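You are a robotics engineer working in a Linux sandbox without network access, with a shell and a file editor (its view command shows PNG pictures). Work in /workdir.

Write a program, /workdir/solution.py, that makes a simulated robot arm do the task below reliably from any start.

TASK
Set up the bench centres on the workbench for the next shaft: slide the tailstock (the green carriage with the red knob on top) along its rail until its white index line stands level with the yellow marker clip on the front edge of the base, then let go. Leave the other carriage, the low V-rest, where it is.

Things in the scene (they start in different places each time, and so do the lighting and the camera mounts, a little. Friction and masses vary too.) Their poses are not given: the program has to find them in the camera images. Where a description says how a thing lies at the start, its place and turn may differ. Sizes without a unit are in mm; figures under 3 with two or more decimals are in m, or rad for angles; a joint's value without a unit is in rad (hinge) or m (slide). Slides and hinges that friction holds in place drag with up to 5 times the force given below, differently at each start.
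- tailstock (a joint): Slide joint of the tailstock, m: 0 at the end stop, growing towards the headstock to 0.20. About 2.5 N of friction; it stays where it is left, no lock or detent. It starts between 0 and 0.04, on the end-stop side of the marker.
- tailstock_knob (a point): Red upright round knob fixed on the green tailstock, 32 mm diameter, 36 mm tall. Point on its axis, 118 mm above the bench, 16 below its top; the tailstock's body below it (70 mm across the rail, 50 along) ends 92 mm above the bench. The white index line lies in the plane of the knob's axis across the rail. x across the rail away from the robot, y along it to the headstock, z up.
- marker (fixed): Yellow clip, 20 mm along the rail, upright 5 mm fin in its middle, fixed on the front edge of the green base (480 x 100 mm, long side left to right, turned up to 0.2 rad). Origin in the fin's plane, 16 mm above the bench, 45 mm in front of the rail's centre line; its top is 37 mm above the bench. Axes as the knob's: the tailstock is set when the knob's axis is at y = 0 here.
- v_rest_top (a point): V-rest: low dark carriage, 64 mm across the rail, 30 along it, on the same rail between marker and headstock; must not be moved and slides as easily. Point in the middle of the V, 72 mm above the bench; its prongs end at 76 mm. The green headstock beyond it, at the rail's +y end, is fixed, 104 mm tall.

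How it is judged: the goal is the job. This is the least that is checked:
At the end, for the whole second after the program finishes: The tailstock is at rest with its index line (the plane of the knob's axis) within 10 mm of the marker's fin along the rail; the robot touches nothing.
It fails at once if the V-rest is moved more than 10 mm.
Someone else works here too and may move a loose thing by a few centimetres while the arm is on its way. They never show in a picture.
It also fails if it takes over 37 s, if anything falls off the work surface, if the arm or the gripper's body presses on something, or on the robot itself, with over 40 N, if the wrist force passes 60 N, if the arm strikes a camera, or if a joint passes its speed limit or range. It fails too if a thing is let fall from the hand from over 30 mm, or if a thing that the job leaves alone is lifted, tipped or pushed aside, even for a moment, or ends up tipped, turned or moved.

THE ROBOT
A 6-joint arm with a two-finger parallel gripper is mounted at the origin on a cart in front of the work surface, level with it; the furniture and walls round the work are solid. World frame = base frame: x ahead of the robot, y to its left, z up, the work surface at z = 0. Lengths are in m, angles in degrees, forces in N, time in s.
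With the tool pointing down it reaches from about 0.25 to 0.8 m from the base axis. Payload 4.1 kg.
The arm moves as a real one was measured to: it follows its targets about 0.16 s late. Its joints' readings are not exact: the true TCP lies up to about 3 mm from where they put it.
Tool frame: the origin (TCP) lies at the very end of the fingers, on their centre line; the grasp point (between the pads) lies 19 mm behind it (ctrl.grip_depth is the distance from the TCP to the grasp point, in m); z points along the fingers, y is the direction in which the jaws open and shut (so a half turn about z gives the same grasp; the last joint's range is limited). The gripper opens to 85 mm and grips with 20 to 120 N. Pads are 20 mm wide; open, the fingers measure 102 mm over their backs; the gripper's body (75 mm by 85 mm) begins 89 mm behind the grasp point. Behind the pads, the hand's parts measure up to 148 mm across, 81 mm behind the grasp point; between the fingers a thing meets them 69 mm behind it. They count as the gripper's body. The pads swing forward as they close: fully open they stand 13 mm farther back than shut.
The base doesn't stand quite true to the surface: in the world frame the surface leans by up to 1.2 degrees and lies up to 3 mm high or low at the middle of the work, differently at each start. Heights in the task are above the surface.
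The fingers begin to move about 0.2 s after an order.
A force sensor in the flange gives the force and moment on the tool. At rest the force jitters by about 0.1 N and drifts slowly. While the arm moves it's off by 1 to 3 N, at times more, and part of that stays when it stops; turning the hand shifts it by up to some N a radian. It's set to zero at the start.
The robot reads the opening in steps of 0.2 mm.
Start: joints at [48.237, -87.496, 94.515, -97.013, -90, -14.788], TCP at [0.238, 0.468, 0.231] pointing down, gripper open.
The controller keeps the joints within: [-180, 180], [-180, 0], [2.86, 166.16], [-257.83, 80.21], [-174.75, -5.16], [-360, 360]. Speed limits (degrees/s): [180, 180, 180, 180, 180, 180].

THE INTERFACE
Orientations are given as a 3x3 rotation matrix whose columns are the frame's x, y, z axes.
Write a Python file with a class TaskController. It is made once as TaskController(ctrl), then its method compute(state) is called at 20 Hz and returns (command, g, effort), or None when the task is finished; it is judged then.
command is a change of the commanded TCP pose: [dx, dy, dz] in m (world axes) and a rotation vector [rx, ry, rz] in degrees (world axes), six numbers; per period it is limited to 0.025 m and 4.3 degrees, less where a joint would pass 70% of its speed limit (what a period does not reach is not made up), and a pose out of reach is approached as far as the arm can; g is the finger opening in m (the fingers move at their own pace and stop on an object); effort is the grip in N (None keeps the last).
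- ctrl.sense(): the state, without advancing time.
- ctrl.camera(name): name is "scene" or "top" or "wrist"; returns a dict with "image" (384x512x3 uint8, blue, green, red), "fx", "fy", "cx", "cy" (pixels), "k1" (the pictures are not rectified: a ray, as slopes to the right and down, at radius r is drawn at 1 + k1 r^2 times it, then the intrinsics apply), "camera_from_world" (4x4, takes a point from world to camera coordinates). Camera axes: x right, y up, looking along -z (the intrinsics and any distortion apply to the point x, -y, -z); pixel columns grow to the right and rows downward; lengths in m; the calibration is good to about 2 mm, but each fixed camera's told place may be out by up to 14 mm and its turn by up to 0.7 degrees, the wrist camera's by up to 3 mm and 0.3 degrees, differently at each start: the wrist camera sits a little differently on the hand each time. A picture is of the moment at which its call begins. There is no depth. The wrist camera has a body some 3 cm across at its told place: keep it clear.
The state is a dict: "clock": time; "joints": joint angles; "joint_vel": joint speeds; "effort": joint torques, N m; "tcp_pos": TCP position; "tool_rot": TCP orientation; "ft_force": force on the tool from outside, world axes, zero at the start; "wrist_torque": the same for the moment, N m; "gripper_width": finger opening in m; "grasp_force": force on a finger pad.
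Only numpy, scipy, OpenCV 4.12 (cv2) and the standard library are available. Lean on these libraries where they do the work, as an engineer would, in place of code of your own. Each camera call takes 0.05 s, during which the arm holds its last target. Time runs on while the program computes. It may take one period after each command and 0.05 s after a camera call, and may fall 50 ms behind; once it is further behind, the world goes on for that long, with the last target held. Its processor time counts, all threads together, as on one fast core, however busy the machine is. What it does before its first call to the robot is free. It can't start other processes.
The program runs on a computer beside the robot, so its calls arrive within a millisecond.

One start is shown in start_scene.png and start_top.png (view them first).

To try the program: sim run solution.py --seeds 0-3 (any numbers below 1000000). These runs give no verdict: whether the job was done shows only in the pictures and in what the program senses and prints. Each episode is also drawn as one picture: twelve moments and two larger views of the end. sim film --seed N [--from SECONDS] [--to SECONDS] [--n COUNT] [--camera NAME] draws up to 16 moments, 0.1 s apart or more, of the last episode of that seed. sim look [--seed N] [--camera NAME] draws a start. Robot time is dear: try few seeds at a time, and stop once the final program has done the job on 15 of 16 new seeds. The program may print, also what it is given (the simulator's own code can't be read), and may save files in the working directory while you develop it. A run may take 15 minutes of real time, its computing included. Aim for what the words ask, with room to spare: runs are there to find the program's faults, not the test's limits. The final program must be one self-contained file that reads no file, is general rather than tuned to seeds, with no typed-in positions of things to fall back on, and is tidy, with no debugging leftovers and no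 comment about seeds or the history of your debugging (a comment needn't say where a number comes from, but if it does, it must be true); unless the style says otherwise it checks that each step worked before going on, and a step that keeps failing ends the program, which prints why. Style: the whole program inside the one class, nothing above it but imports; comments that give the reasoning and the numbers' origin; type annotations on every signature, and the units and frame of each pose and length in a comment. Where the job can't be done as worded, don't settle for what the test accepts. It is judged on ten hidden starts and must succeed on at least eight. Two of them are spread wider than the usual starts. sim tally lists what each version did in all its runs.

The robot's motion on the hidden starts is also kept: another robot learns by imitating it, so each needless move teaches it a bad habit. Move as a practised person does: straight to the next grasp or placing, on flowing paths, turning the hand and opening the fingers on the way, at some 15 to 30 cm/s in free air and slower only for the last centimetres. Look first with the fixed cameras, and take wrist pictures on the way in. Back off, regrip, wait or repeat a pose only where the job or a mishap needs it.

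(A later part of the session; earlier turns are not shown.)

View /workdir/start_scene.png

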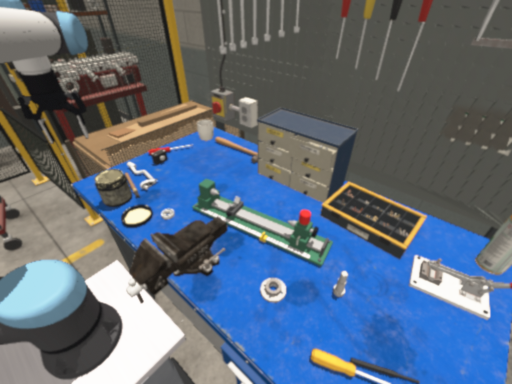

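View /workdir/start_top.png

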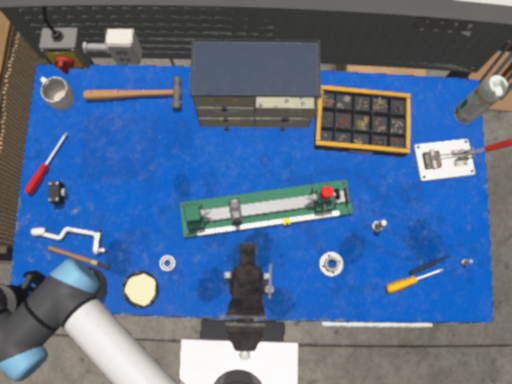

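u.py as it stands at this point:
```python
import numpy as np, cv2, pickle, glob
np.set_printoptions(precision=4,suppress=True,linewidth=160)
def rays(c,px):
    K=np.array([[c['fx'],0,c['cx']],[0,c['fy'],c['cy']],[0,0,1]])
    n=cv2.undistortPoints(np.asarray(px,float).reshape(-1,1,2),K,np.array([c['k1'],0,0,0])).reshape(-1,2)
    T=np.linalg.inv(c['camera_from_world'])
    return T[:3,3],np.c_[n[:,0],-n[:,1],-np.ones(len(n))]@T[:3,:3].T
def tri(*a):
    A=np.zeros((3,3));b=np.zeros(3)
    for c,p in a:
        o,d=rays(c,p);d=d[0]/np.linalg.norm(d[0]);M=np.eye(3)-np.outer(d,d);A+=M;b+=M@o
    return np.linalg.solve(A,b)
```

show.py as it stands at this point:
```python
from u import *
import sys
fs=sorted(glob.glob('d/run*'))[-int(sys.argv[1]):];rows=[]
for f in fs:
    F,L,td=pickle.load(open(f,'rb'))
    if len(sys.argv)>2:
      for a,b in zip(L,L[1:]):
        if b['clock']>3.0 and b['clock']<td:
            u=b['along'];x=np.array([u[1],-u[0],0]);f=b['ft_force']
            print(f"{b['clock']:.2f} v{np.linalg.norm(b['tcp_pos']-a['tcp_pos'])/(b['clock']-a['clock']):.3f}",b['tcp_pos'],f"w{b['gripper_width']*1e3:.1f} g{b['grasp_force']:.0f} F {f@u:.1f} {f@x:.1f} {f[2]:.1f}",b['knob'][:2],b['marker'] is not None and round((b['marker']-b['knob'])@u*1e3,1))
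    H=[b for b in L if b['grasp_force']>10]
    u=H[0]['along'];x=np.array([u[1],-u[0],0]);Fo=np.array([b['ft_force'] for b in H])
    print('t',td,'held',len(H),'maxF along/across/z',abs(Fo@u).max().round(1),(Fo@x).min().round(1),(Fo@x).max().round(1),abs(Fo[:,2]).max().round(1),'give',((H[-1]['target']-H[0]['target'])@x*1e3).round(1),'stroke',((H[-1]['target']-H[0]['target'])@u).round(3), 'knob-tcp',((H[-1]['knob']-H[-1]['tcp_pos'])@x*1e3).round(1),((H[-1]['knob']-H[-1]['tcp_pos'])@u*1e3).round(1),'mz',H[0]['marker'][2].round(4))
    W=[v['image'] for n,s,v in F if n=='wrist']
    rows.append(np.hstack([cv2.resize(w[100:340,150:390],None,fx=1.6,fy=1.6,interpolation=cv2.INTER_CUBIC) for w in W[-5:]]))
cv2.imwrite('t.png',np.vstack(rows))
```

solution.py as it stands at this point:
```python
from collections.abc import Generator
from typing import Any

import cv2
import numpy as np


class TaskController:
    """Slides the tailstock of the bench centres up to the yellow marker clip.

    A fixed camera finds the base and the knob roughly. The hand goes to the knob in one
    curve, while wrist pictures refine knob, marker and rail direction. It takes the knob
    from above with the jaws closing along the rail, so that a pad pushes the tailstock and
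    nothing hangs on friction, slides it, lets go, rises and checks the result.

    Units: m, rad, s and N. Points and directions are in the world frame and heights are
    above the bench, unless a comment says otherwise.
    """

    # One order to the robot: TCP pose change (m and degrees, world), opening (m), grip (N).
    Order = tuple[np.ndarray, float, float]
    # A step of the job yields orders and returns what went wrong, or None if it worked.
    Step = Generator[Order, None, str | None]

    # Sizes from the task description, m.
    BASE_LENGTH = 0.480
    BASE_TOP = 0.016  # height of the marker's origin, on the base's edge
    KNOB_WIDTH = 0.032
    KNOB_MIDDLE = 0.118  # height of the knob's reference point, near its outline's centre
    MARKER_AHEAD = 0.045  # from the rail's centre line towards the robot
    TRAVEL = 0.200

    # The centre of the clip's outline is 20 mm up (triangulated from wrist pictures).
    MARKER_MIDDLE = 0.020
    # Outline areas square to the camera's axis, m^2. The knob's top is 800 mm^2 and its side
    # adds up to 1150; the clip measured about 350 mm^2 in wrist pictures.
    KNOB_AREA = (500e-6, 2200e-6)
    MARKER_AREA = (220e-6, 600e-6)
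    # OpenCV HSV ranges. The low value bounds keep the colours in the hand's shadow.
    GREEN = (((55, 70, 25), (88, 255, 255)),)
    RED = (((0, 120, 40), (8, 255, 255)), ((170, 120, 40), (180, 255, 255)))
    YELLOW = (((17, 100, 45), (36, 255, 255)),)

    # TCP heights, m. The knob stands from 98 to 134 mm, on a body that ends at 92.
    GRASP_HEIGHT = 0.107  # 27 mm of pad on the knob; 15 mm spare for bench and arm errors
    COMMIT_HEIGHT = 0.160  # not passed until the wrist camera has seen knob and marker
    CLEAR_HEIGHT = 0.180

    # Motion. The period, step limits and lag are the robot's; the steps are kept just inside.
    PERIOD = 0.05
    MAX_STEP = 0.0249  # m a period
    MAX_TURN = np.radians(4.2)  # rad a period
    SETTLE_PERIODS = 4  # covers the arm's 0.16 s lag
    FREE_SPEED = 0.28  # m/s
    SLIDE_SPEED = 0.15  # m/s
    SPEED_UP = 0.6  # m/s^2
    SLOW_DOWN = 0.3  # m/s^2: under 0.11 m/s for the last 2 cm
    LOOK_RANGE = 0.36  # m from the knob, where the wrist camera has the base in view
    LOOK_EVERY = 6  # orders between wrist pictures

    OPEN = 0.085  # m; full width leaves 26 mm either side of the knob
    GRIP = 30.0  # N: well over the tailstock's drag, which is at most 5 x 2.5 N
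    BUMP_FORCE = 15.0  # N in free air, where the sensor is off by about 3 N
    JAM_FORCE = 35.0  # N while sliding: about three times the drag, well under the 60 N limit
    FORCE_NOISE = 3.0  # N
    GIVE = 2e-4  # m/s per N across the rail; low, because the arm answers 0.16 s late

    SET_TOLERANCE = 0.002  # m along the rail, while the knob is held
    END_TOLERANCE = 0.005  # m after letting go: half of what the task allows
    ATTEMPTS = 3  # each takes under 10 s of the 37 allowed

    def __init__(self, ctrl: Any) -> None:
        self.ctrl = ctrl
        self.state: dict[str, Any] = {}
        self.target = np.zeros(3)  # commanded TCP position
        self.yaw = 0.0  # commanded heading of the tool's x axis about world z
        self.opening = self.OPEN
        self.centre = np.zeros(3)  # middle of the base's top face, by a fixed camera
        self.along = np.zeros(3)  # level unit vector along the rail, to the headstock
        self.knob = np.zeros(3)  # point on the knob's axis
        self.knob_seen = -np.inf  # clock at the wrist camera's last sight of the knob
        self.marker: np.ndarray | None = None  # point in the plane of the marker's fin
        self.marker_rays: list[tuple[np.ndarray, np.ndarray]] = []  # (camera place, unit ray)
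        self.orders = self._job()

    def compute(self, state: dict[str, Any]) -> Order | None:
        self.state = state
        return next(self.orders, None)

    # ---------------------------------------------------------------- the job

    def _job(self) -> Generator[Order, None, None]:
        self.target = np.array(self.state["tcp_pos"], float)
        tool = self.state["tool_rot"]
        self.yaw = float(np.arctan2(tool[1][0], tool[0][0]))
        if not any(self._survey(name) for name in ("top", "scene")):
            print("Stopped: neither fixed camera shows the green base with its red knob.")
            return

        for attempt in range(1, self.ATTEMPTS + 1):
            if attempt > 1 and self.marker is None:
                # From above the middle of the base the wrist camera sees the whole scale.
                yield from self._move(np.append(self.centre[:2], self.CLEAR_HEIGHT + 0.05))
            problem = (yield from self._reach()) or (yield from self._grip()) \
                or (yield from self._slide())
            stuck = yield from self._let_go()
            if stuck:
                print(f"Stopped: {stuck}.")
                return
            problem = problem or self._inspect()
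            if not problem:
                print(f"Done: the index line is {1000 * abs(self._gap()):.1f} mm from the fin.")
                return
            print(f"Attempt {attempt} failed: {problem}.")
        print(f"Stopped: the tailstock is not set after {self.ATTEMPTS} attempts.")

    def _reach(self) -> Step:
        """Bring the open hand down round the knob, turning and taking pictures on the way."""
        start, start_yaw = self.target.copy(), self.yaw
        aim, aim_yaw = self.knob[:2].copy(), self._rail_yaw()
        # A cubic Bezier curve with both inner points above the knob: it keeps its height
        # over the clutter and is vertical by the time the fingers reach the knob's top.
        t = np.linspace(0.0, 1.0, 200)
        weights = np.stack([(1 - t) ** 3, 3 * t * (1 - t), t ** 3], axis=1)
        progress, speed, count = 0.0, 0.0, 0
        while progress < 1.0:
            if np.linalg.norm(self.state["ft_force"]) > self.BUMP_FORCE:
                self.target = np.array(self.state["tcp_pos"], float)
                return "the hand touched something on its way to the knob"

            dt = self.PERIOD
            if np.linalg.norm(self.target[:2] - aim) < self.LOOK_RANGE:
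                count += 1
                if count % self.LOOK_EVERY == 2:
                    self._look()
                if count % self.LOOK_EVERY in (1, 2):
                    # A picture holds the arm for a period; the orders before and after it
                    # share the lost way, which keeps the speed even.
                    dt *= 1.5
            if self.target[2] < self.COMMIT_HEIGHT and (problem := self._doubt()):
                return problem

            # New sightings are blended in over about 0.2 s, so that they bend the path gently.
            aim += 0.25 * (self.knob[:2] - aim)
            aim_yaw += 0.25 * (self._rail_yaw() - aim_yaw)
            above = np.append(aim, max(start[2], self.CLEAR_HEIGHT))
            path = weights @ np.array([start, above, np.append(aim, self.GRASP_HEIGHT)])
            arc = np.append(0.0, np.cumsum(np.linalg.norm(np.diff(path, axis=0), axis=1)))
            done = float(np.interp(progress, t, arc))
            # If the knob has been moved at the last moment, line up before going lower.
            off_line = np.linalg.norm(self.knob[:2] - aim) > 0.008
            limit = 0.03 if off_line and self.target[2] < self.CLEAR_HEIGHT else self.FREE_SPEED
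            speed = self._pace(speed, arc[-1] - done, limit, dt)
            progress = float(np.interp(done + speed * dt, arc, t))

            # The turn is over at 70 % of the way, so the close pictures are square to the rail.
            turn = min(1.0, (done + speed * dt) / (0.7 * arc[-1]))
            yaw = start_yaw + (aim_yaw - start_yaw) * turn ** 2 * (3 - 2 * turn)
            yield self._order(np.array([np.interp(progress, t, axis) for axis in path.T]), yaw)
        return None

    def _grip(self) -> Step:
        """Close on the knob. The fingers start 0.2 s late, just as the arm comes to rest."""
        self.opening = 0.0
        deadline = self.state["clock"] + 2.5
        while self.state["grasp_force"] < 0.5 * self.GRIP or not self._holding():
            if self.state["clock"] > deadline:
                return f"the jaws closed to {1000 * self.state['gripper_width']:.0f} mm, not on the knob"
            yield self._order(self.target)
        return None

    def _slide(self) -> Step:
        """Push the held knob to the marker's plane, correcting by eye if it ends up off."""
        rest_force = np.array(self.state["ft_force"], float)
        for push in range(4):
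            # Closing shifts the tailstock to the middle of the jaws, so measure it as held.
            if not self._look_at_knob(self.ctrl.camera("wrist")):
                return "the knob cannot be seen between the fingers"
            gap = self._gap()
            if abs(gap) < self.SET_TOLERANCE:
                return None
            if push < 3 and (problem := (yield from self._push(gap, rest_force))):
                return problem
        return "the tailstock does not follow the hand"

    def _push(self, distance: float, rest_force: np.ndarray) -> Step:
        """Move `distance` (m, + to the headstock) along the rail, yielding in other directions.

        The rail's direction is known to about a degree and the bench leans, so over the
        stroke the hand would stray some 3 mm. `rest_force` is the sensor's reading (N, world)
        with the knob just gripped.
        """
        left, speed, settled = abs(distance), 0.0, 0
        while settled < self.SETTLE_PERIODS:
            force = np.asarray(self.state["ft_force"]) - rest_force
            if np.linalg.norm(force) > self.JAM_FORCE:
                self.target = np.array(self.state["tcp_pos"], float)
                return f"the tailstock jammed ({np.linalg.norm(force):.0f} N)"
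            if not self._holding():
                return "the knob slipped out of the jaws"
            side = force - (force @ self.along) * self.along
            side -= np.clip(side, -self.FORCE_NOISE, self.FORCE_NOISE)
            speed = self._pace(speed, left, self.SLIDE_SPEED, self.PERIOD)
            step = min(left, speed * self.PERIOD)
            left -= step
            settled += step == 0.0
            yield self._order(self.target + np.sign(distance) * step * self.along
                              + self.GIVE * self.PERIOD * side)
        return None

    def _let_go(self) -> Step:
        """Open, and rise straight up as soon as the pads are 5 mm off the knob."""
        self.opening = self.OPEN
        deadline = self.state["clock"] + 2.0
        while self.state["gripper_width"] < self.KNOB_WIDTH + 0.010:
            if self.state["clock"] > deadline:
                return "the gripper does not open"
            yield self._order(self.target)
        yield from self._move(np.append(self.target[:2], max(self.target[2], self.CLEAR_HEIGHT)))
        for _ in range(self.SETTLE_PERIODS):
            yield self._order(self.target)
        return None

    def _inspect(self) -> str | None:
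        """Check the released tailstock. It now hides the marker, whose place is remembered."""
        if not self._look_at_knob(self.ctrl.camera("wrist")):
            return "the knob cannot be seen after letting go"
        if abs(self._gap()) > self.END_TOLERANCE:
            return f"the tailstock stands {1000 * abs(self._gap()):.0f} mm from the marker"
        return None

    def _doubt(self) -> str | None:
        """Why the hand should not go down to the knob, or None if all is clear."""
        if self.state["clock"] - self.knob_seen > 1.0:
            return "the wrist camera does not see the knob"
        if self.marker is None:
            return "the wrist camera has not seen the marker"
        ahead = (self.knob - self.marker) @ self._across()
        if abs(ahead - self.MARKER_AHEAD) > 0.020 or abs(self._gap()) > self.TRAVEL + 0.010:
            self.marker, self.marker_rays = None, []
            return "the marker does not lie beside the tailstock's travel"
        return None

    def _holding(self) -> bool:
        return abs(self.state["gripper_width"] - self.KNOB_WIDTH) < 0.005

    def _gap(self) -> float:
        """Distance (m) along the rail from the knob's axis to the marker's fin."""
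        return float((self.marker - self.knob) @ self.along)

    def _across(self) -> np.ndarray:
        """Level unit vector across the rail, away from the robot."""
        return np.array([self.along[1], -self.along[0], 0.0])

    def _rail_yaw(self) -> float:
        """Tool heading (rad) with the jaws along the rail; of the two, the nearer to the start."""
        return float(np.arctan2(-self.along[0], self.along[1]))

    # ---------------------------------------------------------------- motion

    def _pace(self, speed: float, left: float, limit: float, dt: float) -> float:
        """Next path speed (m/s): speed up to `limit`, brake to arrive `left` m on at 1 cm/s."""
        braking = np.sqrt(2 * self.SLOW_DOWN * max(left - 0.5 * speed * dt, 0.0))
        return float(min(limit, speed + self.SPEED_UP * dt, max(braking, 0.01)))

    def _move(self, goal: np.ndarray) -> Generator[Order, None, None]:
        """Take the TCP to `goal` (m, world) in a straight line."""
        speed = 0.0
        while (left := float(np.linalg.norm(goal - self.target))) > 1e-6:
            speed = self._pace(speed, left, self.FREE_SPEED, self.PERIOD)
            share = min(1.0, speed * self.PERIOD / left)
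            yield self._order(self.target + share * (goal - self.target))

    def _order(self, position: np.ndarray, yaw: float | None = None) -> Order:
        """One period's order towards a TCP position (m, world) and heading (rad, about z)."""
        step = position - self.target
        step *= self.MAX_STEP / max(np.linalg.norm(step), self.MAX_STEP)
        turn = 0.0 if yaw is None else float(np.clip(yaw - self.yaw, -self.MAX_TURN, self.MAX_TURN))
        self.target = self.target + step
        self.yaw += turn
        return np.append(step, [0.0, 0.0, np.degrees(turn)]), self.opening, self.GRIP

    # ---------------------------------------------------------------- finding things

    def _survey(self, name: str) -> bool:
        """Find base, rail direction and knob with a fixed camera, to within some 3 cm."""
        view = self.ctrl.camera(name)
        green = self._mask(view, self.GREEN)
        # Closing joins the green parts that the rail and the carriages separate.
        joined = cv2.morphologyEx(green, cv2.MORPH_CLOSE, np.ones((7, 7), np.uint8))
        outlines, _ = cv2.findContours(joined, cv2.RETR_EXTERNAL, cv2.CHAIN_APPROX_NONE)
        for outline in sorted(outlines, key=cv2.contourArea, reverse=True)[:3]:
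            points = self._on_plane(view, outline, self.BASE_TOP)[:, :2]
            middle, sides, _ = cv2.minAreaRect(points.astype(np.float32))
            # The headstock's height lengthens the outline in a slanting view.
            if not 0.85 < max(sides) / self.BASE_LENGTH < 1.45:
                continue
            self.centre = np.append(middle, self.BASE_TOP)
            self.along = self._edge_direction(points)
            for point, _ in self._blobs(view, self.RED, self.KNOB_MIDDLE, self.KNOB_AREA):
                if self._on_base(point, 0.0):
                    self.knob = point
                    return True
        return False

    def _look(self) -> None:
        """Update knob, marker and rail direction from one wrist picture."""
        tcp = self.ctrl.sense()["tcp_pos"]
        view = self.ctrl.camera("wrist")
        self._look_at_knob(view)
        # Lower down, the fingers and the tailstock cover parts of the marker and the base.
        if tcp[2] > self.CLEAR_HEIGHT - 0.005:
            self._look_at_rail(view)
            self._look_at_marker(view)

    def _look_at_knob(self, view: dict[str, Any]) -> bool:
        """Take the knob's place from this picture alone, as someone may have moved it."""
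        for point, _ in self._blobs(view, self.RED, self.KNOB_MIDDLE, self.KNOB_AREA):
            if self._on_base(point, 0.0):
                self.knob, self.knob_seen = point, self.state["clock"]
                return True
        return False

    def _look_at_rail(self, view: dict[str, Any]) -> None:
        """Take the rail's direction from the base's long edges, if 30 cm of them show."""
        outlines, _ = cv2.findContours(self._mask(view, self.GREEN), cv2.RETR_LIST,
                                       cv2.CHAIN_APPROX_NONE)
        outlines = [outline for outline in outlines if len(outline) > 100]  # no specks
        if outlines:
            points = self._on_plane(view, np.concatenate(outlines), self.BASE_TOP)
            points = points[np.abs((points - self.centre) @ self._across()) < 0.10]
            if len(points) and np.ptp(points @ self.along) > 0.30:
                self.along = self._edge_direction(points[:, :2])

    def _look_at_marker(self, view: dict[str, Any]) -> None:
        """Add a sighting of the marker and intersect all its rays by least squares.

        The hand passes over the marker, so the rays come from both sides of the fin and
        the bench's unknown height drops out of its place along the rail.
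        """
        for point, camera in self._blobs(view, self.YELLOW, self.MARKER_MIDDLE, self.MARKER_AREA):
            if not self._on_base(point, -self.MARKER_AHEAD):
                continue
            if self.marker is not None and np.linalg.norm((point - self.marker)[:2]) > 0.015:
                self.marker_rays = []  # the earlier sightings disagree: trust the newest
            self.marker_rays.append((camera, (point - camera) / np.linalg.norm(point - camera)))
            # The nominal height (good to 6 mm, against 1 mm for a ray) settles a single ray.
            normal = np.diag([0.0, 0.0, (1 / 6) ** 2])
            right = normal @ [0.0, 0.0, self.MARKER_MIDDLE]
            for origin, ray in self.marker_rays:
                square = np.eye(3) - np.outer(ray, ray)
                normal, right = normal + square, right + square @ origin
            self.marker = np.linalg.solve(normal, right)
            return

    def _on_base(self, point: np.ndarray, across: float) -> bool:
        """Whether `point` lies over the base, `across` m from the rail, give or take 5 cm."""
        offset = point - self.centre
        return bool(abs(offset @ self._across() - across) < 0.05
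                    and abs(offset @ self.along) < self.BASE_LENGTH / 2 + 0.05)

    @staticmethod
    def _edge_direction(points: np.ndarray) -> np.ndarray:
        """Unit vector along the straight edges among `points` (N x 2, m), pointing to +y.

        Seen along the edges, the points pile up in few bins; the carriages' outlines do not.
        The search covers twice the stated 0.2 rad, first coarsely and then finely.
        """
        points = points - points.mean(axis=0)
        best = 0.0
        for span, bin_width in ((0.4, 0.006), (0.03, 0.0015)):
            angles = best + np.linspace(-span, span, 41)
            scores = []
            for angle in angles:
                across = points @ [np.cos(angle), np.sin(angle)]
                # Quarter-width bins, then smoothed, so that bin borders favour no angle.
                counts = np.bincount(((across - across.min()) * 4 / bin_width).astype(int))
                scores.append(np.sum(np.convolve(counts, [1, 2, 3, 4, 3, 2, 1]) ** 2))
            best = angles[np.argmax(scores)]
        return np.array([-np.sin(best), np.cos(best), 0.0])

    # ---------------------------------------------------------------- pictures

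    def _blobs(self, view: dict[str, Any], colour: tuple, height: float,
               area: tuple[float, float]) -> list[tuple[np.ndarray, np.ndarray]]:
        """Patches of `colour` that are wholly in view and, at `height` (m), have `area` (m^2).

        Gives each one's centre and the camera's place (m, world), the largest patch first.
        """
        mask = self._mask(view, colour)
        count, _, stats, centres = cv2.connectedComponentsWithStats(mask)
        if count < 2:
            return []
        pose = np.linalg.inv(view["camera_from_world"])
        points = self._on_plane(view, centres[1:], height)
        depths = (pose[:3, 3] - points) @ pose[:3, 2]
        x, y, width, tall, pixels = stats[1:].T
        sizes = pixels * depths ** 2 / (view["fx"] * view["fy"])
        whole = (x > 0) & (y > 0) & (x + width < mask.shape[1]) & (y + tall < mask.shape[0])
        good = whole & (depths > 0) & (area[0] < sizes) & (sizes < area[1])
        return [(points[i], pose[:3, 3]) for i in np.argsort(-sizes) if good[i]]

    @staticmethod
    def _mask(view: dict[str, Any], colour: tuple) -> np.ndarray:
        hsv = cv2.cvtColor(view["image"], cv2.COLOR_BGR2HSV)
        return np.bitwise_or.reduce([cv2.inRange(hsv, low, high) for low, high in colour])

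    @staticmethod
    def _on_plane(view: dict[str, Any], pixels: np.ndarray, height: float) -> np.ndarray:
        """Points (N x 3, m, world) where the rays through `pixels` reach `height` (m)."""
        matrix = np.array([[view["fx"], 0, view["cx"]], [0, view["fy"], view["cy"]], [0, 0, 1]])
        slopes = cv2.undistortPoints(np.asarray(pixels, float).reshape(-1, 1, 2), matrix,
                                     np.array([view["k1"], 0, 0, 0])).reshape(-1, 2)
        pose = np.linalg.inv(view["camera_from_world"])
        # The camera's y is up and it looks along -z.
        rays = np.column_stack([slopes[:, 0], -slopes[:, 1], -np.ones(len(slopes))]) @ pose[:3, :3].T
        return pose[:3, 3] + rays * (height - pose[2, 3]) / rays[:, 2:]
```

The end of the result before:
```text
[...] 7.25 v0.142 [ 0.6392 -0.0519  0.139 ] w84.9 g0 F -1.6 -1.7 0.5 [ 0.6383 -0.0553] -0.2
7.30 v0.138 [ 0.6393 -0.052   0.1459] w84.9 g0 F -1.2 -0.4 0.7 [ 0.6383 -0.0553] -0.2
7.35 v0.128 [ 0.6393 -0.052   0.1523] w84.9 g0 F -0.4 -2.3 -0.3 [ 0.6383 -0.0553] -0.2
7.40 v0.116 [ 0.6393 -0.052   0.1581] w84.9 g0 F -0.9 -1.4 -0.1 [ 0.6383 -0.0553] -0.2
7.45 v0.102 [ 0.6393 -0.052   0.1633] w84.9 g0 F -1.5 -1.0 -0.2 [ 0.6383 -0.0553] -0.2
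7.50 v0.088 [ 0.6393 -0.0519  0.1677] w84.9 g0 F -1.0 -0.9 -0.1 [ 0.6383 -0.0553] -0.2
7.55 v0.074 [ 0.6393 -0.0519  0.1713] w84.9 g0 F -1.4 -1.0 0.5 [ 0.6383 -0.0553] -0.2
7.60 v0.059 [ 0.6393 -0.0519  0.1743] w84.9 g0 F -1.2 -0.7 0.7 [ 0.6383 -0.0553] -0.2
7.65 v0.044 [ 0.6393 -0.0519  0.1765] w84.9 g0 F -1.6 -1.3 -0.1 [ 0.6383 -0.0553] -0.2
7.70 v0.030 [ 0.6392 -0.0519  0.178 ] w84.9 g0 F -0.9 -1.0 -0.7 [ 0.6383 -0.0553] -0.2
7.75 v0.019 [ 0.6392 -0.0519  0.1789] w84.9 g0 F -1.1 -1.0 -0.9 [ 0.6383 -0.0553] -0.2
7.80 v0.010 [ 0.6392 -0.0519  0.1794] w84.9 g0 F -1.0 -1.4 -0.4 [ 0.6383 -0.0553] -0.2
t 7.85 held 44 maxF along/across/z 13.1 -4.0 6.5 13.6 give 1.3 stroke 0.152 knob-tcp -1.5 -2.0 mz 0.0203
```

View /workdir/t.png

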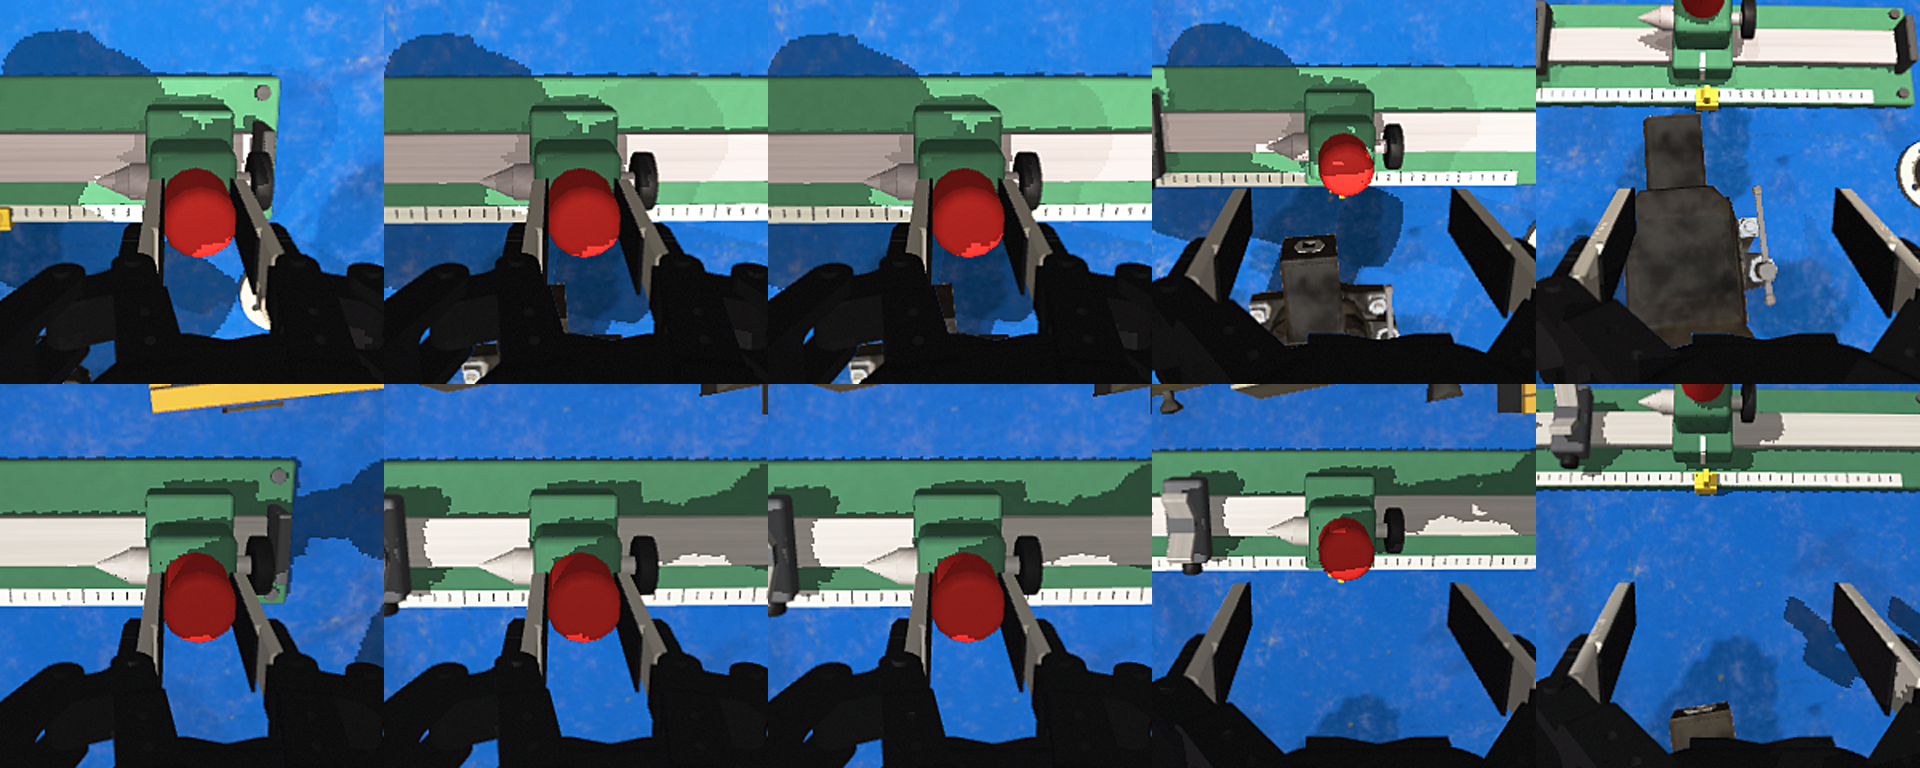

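```bash
cd /workdir; cat > audit.py <<'E'
from u import *
import sys
from solution import TaskController as T
rows=[]
for f in sorted(glob.glob('d/run*'))[-int(sys.argv[1]):]:
    F,L,td=pickle.load(open(f,'rb'));v=F[-1][2];t=T(None);t.along=L[-1]['along'].copy();t.centre=L[-1]['knob'].copy()
    t._look_at_rail(v);u=t.along;x=t._across();m=L[-1]['marker']
    a,b=np.meshgrid(np.arange(-40,40,.25)/1e3,np.arange(70,-20,-.25)/1e3)
    P=m+a[...,None]*-u+b[...,None]*x;P[...,2]=.02
    q=P@v['camera_from_world'][:3,:3].T+v['camera_from_world'][:3,3];s=np.stack([q[...,0],-q[...,1]],-1)/-q[...,2:];s*=1+v['k1']*(s**2).sum(-1,keepdims=True)
    I=cv2.remap(v['image'],(s[...,0]*v['fx']+v['cx']).astype('f4'),(s[...,1]*v['fy']+v['cy']).astype('f4'),cv2.INTER_CUBIC)
    h=cv2.cvtColor(I,cv2.COLOR_BGR2HSV);Y=cv2.inRange(h,(17,100,45),(36,255,255))>0
    W=(h[...,1]<45)&(h[...,2]>90)&(b>.022)&(b<.045)&(abs(a)<.014)
    cam=np.linalg.inv(v['camera_from_world'])[:3,3]
    print('line past fin mm',round((a[Y].mean()-a[W].mean())*1e3,1),'marker vs memory',round(-a[Y].mean()*1e3,1),'cam off',round((cam-m)@u*1e3,1),'dir diff',round(np.degrees(np.cross(L[-1]['along'],u)[2]),2))
    rows.append(I)
cv2.imwrite('t.png',np.hstack(rows))
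E
python3 audit.py 2
```

View /workdir/t.png

```text
line past fin mm 4.3 marker vs memory -1.1 cam off -0.6 dir diff -0.46
line past fin mm 2.7 marker vs memory 0.1 cam off -0.2 dir diff -0.26
```

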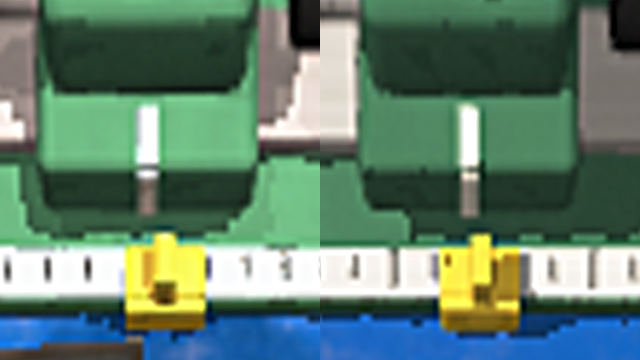

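```bash
cd /workdir; cat > ed.py <<'E'
s=open('solution.py').read()
def rep(a,b):
    global s
    assert s.count(a)==1,a
    s=s.replace(a,b)
i=s.index('    def _grip(');j=s.index('    def _inspect(')
s=s[:i]+'''    def _grip(self) -> Step:
        """Wait for the jaws to close on the knob, and zero the force just before they touch."""
        self.opening = 0.0
        deadline = self.state["clock"] + 2.0
        while self.state["grasp_force"] < 0.5 * self.GRIP or not self._holding():
            width = self.state["gripper_width"]
            if width > self.KNOB_WIDTH + 0.015:
                self.rest_force = np.array(self.state["ft_force"], float)
            if self.state["clock"] > deadline:
                return f"the jaws closed to {1000 * width:.0f} mm, not on the knob"
            yield self._order(self.target)
        return None

    def _slide(self) -> Step:
        """Push the held knob to the marker's plane; push again only if it is seen to be off."""
        pushes = 0
        # Closing shifts the tailstock to the middle of the jaws, so it is measured as held.
        while self._look_at_knob(self.ctrl.camera("wrist")):
            if abs(self._gap()) < self.SET_TOLERANCE:
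                return None
            if pushes == self.PUSHES:
                return "the tailstock does not follow the hand"
            pushes += 1
            if problem := (yield from self._push()):
                return problem
        return "the knob cannot be seen between the fingers"

    def _push(self) -> Step:
        """Move the knob along the rail to the marker, yielding to forces in other directions.

        The pictures give the rail's heading to about a degree and miss the bench's lean. The
        knob stands 100 mm above the marker, so a lean of 1.2 degrees would put the index line
        2 mm out. The rail guides the hand, so the way travelled gives its true direction.
        """
        sense = np.sign(self._gap())
        start, seen_along = np.array(self.state["tcp_pos"], float), self.along
        start_force = np.array(self.state["ft_force"], float)
        hold = self.knob - self.target
        speed, settled = 0.0, 0
        while settled < self.SETTLE_PERIODS:
            force = self.state["ft_force"] - self.rest_force
            if np.linalg.norm(force) > self.JAM_FORCE:
                self.target = np.array(self.state["tcp_pos"], float)
                return f"the tailstock jammed ({np.linalg.norm(force):.0f} N)"
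            if not self._holding():
                return "the knob slipped out of the jaws"

            # The direction seen counts as 2 cm of travel, which steadies the first periods.
            way = 0.02 * seen_along + sense * (self.state["tcp_pos"] - start)
            self.along = way / np.linalg.norm(way)
            # The drag bends the arm, so the knob trails the commanded place.
            knob = self.target + hold + self.FLEX * (self.state["ft_force"] - start_force)
            left = sense * (self.marker - knob) @ self.along
            if settled or left < 0.0003:
                settled, step = settled + 1, 0.0
            else:
                speed = self._pace(speed, left, self.SLIDE_SPEED, self.PERIOD)
                step = min(left, speed * self.PERIOD)

            side = force - (force @ self.along) * self.along
            side -= np.clip(side, -self.FORCE_NOISE, self.FORCE_NOISE)
            yield self._order(self.target + sense * step * self.along
                              + self.GIVE * self.PERIOD * side)
        return None

    def _let_go(self) -> Step:
        """Open, and rise straight up as soon as the pads are off the knob."""
        self.opening = self.OPEN
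        deadline = self.state["clock"] + 2.0
        while self.state["gripper_width"] < self.KNOB_WIDTH + 0.002:
            if self.state["clock"] > deadline:
                return "the gripper does not open"
            yield self._order(self.target)
        yield from self._move(np.append(self.target[:2], max(self.target[2], self.CLEAR_HEIGHT)))
        return None

'''+s[j:]
rep('''    GIVE = 2e-4  # m/s per N across the rail; low, because the arm answers 0.16 s late
''','''    FLEX = 1.3e-4  # m per N; measured: the knob trails by about 2 mm under 14 N more drag
    GIVE = 3e-4  # m/s per N across the rail; settles in FLEX / GIVE = 0.4 s, well over the lag
''')
rep('''    SET_TOLERANCE = 0.002 ''','''    SET_TOLERANCE = 0.0025 ''')
rep('''    ATTEMPTS = 3 ''','''    PUSHES = 3  # in one grip
    ATTEMPTS = 3 ''')
rep('''        self.opening = self.OPEN
        self.centre''','''        self.opening = self.OPEN
        self.rest_force = np.zeros(3)  # force sensor's reading with nothing touched, N
        self.centre''')
rep("# level unit vector along the rail","# unit vector along the rail")
rep('''        return abs(self.state["gripper_width"] - self.KNOB_WIDTH) < 0.005''','''        """Whether the jaws stand at the knob's width; squeezing it, they read 3 mm less."""
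        return abs(self.state["gripper_width"] - (self.KNOB_WIDTH - 0.003)) < 0.005''')
rep('''            progress = float(np.interp(done + speed * dt, arc, t))
''','''            progress = float(np.interp(done + speed * dt, arc, t))
            # The pads need 0.55 s from the order to reach the knob; by then the arm is there.
            if arc[-1] - done < 0.010 and not off_line:
                self.opening = 0.0
''')
open('solution.py','w').write(s)
E
python3 ed.py; (cat solution.py wrap.txt; echo AUDIT=True) > dev.py; sim run dev.py --seeds 5-8; python3 show.py 4; python3 audit.py 4;python3 show.py 1 v | cut -c1-100
```

```bash
cd /workdir; cat > lk.py <<'E'
from u import *
import subprocess
from solution import TaskController as T
st,c=pickle.load(open(glob.glob('d/probe*')[0],'rb'))
class C:
    def camera(s,n): return s.v
for seed in range(100,130):
  o=[]
  for n in('top','scene'):
    p=subprocess.run(['sim','look','--seed',str(seed),'--camera',n],capture_output=True,text=True).stdout.split()[-1]
    k=C();k.v=dict(c[n],image=cv2.imread(p));t=T(k);ok=t._survey(n);o+=[ok,t.centre[:2].round(2),round(np.degrees(t._rail_yaw()),1),t.knob[:2].round(2)]
  print(seed,*o,round(k.v['image'].mean()))
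E
python3 lk.py
```

```text
seed 5: ran (9.7 s)
  peaks (forces smoothed over 0.04 s; joint_speed as a share of its limit): {'wrist_N': 13.57, 'joint_speed': 0.29}
  printed:
    Done: the index line is 0.2 mm from the fin.
seed 6: ran (9.85 s)
  peaks (forces smoothed over 0.04 s; joint_speed as a share of its limit): {'wrist_N': 12.36, 'joint_speed': 0.21}
  printed:
    Done: the index line is 0.2 mm from the fin.
seed 7: ran (9.35 s)
  peaks (forces smoothed over 0.04 s; joint_speed as a share of its limit): {'wrist_N': 9.65, 'joint_speed': 0.22}
  printed:
    Done: the index line is 0.0 mm from the fin.
seed 8: ran (9.55 s)
  peaks (forces smoothed over 0.04 s; joint_speed as a share of its limit): {'wrist_N': 15.39, 'joint_speed': 0.39}
  printed:
    Done: the index line is 0.1 mm from the fin.
seed 5 drawn, picture: /workdir/pics/film_9_5.png
seed 6 drawn, picture: /workdir/pics/film_9_6.png
seed 7 drawn, picture: /workdir/pics/film_9_7.png
seed 8 drawn, picture: /workdir/pics/film_9_8.png
4 run
t 6.45 held 34 maxF along/across/z 12.1 -2.7 8.8 11.1 give 1.6 stroke 0.132 knob-tcp -1.2 -2.4 mz 0.017
t 6.6 held 33 maxF along/across/z 13.5 -2.0 9.9 7.8 give 2.0 stroke 0.129 knob-tcp -1.1 -3.1 mz 0.0231
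t 6.1 held 35 maxF along/across/z 10.2 -4.4 8.0 8.3 give 2.1 stroke 0.141 knob-tcp -1.7 -1.2 mz 0.0239
t 6.3 held 33 maxF along/across/z 9.5 -5.0 6.2 9.9 give 1.5 stroke 0.127 knob-tcp -0.6 -0.9 mz 0.0221
line past fin mm 1.4 marker vs memory -1.1 cam off 0.8 dir diff 0.53
line past fin mm 2.7 marker vs memory -1.3 cam off 3.7 dir diff 1.02
line past fin mm 2.8 marker vs memory -0.9 cam off 1.2 dir diff 0.57
line past fin mm -3.7 marker vs memory 3.3 cam off 3.2 dir diff 0.91
3.05 v0.139 [ 0.4913 -0.1318  0.1372] w84.9 g0 F 2.4 -2.9 -0.2 [ 0.4898 -0.1316] 127.8
3.10 v0.124 [ 0.4911 -0.132   0.1309] w84.9 g0 F 2.4 -1.4 0.3 [ 0.4898 -0.1316] 127.8
3.15 v0.109 [ 0.4909 -0.132   0.1255] w84.9 g0 F 4.4 -1.2 -0.2 [ 0.489  -0.1312] 127.3
3.25 v0.088 [ 0.4904 -0.1319  0.1167] w84.9 g0 F 3.4 -0.8 -1.1 [ 0.489  -0.1312] 127.3
3.30 v0.058 [ 0.4903 -0.1319  0.1138] w84.9 g0 F 4.0 -0.9 -0.6 [ 0.489  -0.1312] 127.3
3.35 v0.048 [ 0.4901 -0.1318  0.1114] w79.2 g0 F 3.7 -0.4 -1.0 [ 0.489  -0.1312] 127.3
3.40 v0.036 [ 0.4899 -0.1317  0.1097] w71.7 g0 F 3.4 -1.5 -0.0 [ 0.489  -0.1312] 127.3
3.45 v0.023 [ 0.4897 -0.1316  0.1085] w64.0 g0 F 4.0 -1.5 -0.3 [ 0.489  -0.1312] 127.3
3.50 v0.015 [ 0.4895 -0.1315  0.1078] w56.5 g0 F 3.5 -1.4 -0.3 [ 0.489  -0.1312] 127.3
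3.55 v0.008 [ 0.4895 -0.1315  0.1074] w49.1 g0 F 3.7 -0.9 -0.0 [ 0.489  -0.1312] 127.3
3.60 v0.004 [ 0.4894 -0.1315  0.1072] w41.6 g0 F 3.6 -0.9 0.0 [ 0.489  -0.1312] 127.3
3.65 v0.002 [ 0.4894 -0.1314  0.1071] w34.1 g0 F 3.6 -1.0 0.0 [ 0.489  -0.1312] 127.3
3.70 v0.007 [ 0.4894 -0.1312  0.1074] w29.6 g31 F 8.9 -5.0 9.9 [ 0.4887 -0.1316] 127.6
3.80 v0.000 [ 0.4894 -0.1312  0.1074] w29.6 g31 F 8.0 -3.9 8.7 [ 0.4887 -0.1316] 127.7
3.85 v0.004 [ 0.4894 -0.131   0.1074] w29.6 g30 F 4.0 -2.6 5.7 [ 0.4887 -0.1316] 127.5
3.90 v0.008 [ 0.4894 -0.1306  0.1074] w29.6 g30 F -6.7 0.3 -1.9 [ 0.4887 -0.1316] 127.3
3.95 v0.028 [ 0.4892 -0.1292  0.1074] w29.6 g30 F -9.1 2.3 -3.5 [ 0.4887 -0.1316] 127.3
4.00 v0.065 [ 0.4887 -0.126   0.1074] w29.6 g30 F -9.5 1.5 -4.2 [ 0.4887 -0.1316] 127.6
4.05 v0.093 [ 0.4882 -0.1214  0.1074] w29.6 g30 F -8.0 2.3 -5.1 [ 0.4887 -0.1316] 127.5
4.10 v0.117 [ 0.4875 -0.1156  0.1074] w29.6 g30 F -8.5 3.2 -7.2 [ 0.4887 -0.1316] 127.5
4.15 v0.133 [ 0.4867 -0.109   0.1074] w29.6 g30 F -9.2 3.8 -7.0 [ 0.4887 -0.1316] 127.4
4.20 v0.141 [ 0.4858 -0.102   0.1074] w29.6 g30 F -8.7 3.7 -7.3 [ 0.4887 -0.1316] 127.4
4.25 v0.145 [ 0.485  -0.0948  0.1074] w29.6 g30 F -8.9 5.8 -7.8 [ 0.4887 -0.1316] 127.4
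4.30 v0.147 [ 0.4841 -0.0875  0.1073] w29.6 g30 F -8.9 6.1 -7.0 [ 0.4887 -0.1316] 127.4
4.35 v0.148 [ 0.4833 -0.0801  0.1073] w29.6 g30 F -7.9 5.5 -6.8 [ 0.4887 -0.1316] 127.3
4.40 v0.149 [ 0.4824 -0.0727  0.1073] w29.6 g30 F -7.9 5.8 -5.3 [ 0.4887 -0.1316] 127.3
4.45 v0.149 [ 0.4815 -0.0653  0.1073] w29.6 g30 F -9.1 6.3 -4.5 [ 0.4887 -0.1316] 127.3
4.50 v0.149 [ 0.4807 -0.0579  0.1073] w29.6 g30 F -9.2 5.2 -3.9 [ 0.4887 -0.1316] 127.3
4.55 v0.149 [ 0.4798 -0.0505  0.1072] w29.6 g31 F -7.5 3.9 -2.8 [ 0.4887 -0.1316] 127.3
4.60 v0.145 [ 0.479  -0.0433  0.1072] w29.6 g31 F -7.8 3.9 -1.1 [ 0.4887 -0.1316] 127.3
4.65 v0.137 [ 0.4782 -0.0365  0.1072] w29.6 g31 F -7.8 4.4 -2.2 [ 0.4887 -0.1316] 127.3
4.70 v0.125 [ 0.4775 -0.0303  0.1073] w29.6 g31 F -6.5 4.6 -2.1 [ 0.4887 -0.1316] 127.2
4.75 v0.113 [ 0.4768 -0.0246  0.1073] w29.6 g31 F -7.2 4.9 -2.7 [ 0.4887 -0.1316] 127.2
4.80 v0.099 [ 0.4762 -0.0197  0.1073] w29.6 g31 F -7.1 4.9 -2.2 [ 0.4887 -0.1316] 127.2
4.85 v0.084 [ 0.4758 -0.0156  0.1072] w29.6 g31 F -7.2 5.2 -0.7 [ 0.4887 -0.1316] 127.2
4.90 v0.069 [ 0.4753 -0.0121  0.1072] w29.6 g31 F -7.5 4.8 -0.8 [ 0.4887 -0.1316] 127.2
4.95 v0.055 [ 0.475  -0.0094  0.1072] w29.6 g31 F -6.7 3.8 -1.0 [ 0.4887 -0.1316] 127.2
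5.00 v0.040 [ 0.4748 -0.0074  0.1072] w29.6 g31 F -7.2 3.2 -0.9 [ 0.4887 -0.1316] 127.2
5.05 v0.026 [ 0.4747 -0.0061  0.1072] w29.6 g31 F -7.4 3.0 -0.2 [ 0.4887 -0.1316] 127.2
5.10 v0.015 [ 0.4746 -0.0054  0.1072] w29.6 g31 F -7.7 3.0 0.0 [ 0.4887 -0.1316] 127.2
5.15 v0.008 [ 0.4745 -0.005   0.1072] w29.6 g31 F -8.2 3.2 0.3 [ 0.474  -0.0056] 0.3
5.25 v0.003 [ 0.4745 -0.0047  0.1072] w29.6 g31 F -7.8 2.7 0.6 [ 0.474  -0.0056] 0.3
5.30 v0.001 [ 0.4745 -0.0046  0.1072] w29.6 g31 F -8.1 2.8 0.6 [ 0.474  -0.0056] 0.3
5.35 v0.001 [ 0.4745 -0.0046  0.1072] w29.6 g31 F -8.1 2.4 0.5 [ 0.474  -0.0056] 0.3
5.40 v0.000 [ 0.4745 -0.0046  0.1072] w29.6 g31 F -8.1 2.5 0.7 [ 0.474  -0.0056] 0.3
5.45 v0.015 [ 0.4741 -0.004   0.1069] w35.6 g0 F 4.3 -0.7 0.3 [ 0.474  -0.0056] 0.3
5.50 v0.012 [ 0.4739 -0.0035  0.1067] w43.1 g0 F 3.7 -0.6 -0.1 [ 0.474  -0.0056] 0.3
5.55 v0.006 [ 0.4738 -0.0034  0.107 ] w50.5 g0 F 3.9 -0.6 -0.2 [ 0.474  -0.0056] 0.3
5.60 v0.020 [ 0.4738 -0.0034  0.108 ] w58.0 g0 F 3.5 -0.9 -0.5 [ 0.474  -0.0056] 0.3
5.65 v0.041 [ 0.4737 -0.0033  0.11  ] w65.5 g0 F 3.4 -1.7 -1.0 [ 0.474  -0.0056] 0.3
5.70 v0.066 [ 0.4737 -0.0033  0.1133] w73.0 g0 F 3.5 -1.3 -2.1 [ 0.474  -0.0056] 0.3
5.75 v0.093 [ 0.4737 -0.0033  0.118 ] w80.4 g0 F 3.3 -1.7 -1.4 [ 0.474  -0.0056] 0.3
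5.80 v0.120 [ 0.4738 -0.0034  0.124 ] w84.9 g0 F 5.3 -0.3 -0.9 [ 0.474  -0.0056] 0.3
5.85 v0.138 [ 0.4739 -0.0034  0.1309] w84.9 g0 F 3.2 -1.0 0.4 [ 0.474  -0.0056] 0.3
5.90 v0.143 [ 0.474  -0.0034  0.138 ] w84.9 g0 F 3.9 -1.0 -0.2 [ 0.474  -0.0056] 0.3
5.95 v0.139 [ 0.4741 -0.0034  0.145 ] w84.9 g0 F 3.6 -0.1 0.3 [ 0.474  -0.0056] 0.3
6.00 v0.130 [ 0.4741 -0.0034  0.1514] w84.9 g0 F 3.0 -0.5 -0.0 [ 0.474  -0.0056] 0.3
6.05 v0.118 [ 0.4741 -0.0034  0.1573] w84.9 g0 F 2.1 -2.4 -0.6 [ 0.474  -0.0056] 0.3
6.10 v0.104 [ 0.4741 -0.0034  0.1626] w84.9 g0 F 3.2 -1.6 0.8 [ 0.474  -0.0056] 0.3
6.15 v0.090 [ 0.4741 -0.0034  0.1671] w84.9 g0 F 3.1 -0.7 -0.4 [ 0.474  -0.0056] 0.3
6.20 v0.076 [ 0.474  -0.0034  0.1708] w84.9 g0 F 4.3 -1.0 0.6 [ 0.474  -0.0056] 0.3
6.25 v0.061 [ 0.474  -0.0034  0.1739] w84.9 g0 F 3.7 -1.3 0.3 [ 0.474  -0.0056] 0.3
t 6.3 held 33 maxF along/across/z 9.5 -5.0 6.2 9.9 give 1.5 stroke 0.127 knob-tcp -0.6 -0.9 mz 0.022
```

```text
100 True [0.63 0.09] -6.4 [ 0.61 -0.07] True [0.69 0.14] -13.1 [ 0.63 -0.08] 103
101 True [0.58 0.11] 3.4 [ 0.59 -0.04] True [0.58 0.15] 2.5 [ 0.57 -0.05] 96
102 True [ 0.56 -0.09] -4.8 [ 0.55 -0.24] True [ 0.55 -0.05] -3.2 [ 0.52 -0.23] 115
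103 True [ 0.5 -0.1] 6.2 [ 0.52 -0.26] True [ 0.51 -0.09] 8.5 [ 0.52 -0.28] 117
104 True [ 0.58 -0.06] -9.8 [ 0.55 -0.21] True [ 0.55 -0.04] -7.4 [ 0.51 -0.23] 113
105 True [0.5  0.12] -0.1 [ 0.5  -0.05] True [0.48 0.09] 1.9 [ 0.46 -0.03] 116
106 True [0.51 0.06] -2.5 [ 0.5  -0.11] True [0.53 0.09] -1.9 [ 0.5  -0.13] 124
107 True [0.66 0.08] -0.7 [ 0.66 -0.1 ] True [0.67 0.16] 6.0 [ 0.66 -0.07] 108
108 True [0.64 0.03] -11.4 [ 0.61 -0.13] True [0.65 0.12] -4.5 [ 0.61 -0.11] 111
109 True [0.59 0.13] -5.6 [ 0.58 -0.04] True [0.58 0.12] -4.7 [ 0.55 -0.08] 112
110 True [0.59 0.03] -3.8 [ 0.58 -0.16] False [0. 0.] -0.0 [0. 0.] 125
111 True [0.45 0.01] 3.1 [ 0.46 -0.17] False [0. 0.] -0.0 [0. 0.] 120
112 True [0.52 0.05] -15.7 [ 0.48 -0.12] False [0. 0.] -0.0 [0. 0.] 122
113 True [ 0.55 -0.  ] -1.2 [ 0.54 -0.19] True [ 0.5  -0.01] 5.3 [ 0.5  -0.22] 117
114 True [ 0.51 -0.04] 2.1 [ 0.52 -0.19] True [ 0.53 -0.01] 3.2 [ 0.52 -0.2 ] 121
115 True [ 0.55 -0.07] 2.2 [ 0.56 -0.25] True [ 0.56 -0.07] 7.1 [ 0.56 -0.27] 115
116 True [0.52 0.04] 6.7 [ 0.54 -0.14] True [0.55 0.05] 7.2 [ 0.55 -0.17] 95
117 True [ 0.55 -0.17] -6.4 [ 0.53 -0.34] True [ 0.52 -0.15] -2.4 [ 0.49 -0.35] 130
118 True [0.51 0.09] -9.4 [ 0.49 -0.08] True [0.5  0.11] -7.0 [ 0.46 -0.1 ] 116
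119 True [0.62 0.11] -6.1 [ 0.6  -0.06] True [0.59 0.08] -7.1 [ 0.55 -0.12] 117
120 True [ 0.6  -0.01] 1.8 [ 0.61 -0.15] True [0.57 0.  ] 3.1 [ 0.55 -0.18] 101
121 True [0.58 0.04] 7.7 [ 0.61 -0.13] True [0.58 0.02] 2.0 [ 0.57 -0.19] 120
122 True [ 0.58 -0.06] -7.4 [ 0.57 -0.21] True [ 0.55 -0.06] -3.0 [ 0.52 -0.24] 124
123 True [ 0.63 -0.11] -10.5 [ 0.6  -0.26] True [ 0.61 -0.1 ] -4.0 [ 0.57 -0.27] 115
124 True [ 0.51 -0.05] -1.9 [ 0.5  -0.22] True [0.55 0.01] 3.3 [ 0.54 -0.2 ] 96
125 True [0.66 0.03] -10.2 [ 0.63 -0.14] True [0.67 0.12] -8.7 [ 0.62 -0.11] 102
126 True [0.54 0.07] 9.8 [ 0.57 -0.09] True [0.49 0.07] 15.7 [ 0.52 -0.12] 128
127 True [ 0.55 -0.03] 7.6 [ 0.58 -0.21] True [ 0.5  -0.02] 8.7 [ 0.51 -0.22] 122
128 True [ 0.55 -0.02] -3.0 [ 0.54 -0.18] True [ 0.51 -0.01] 0.3 [ 0.5  -0.21] 117
129 True [ 0.53 -0.11] 10.1 [ 0.56 -0.26] True [ 0.53 -0.09] 9.8 [ 0.55 -0.27] 110
```

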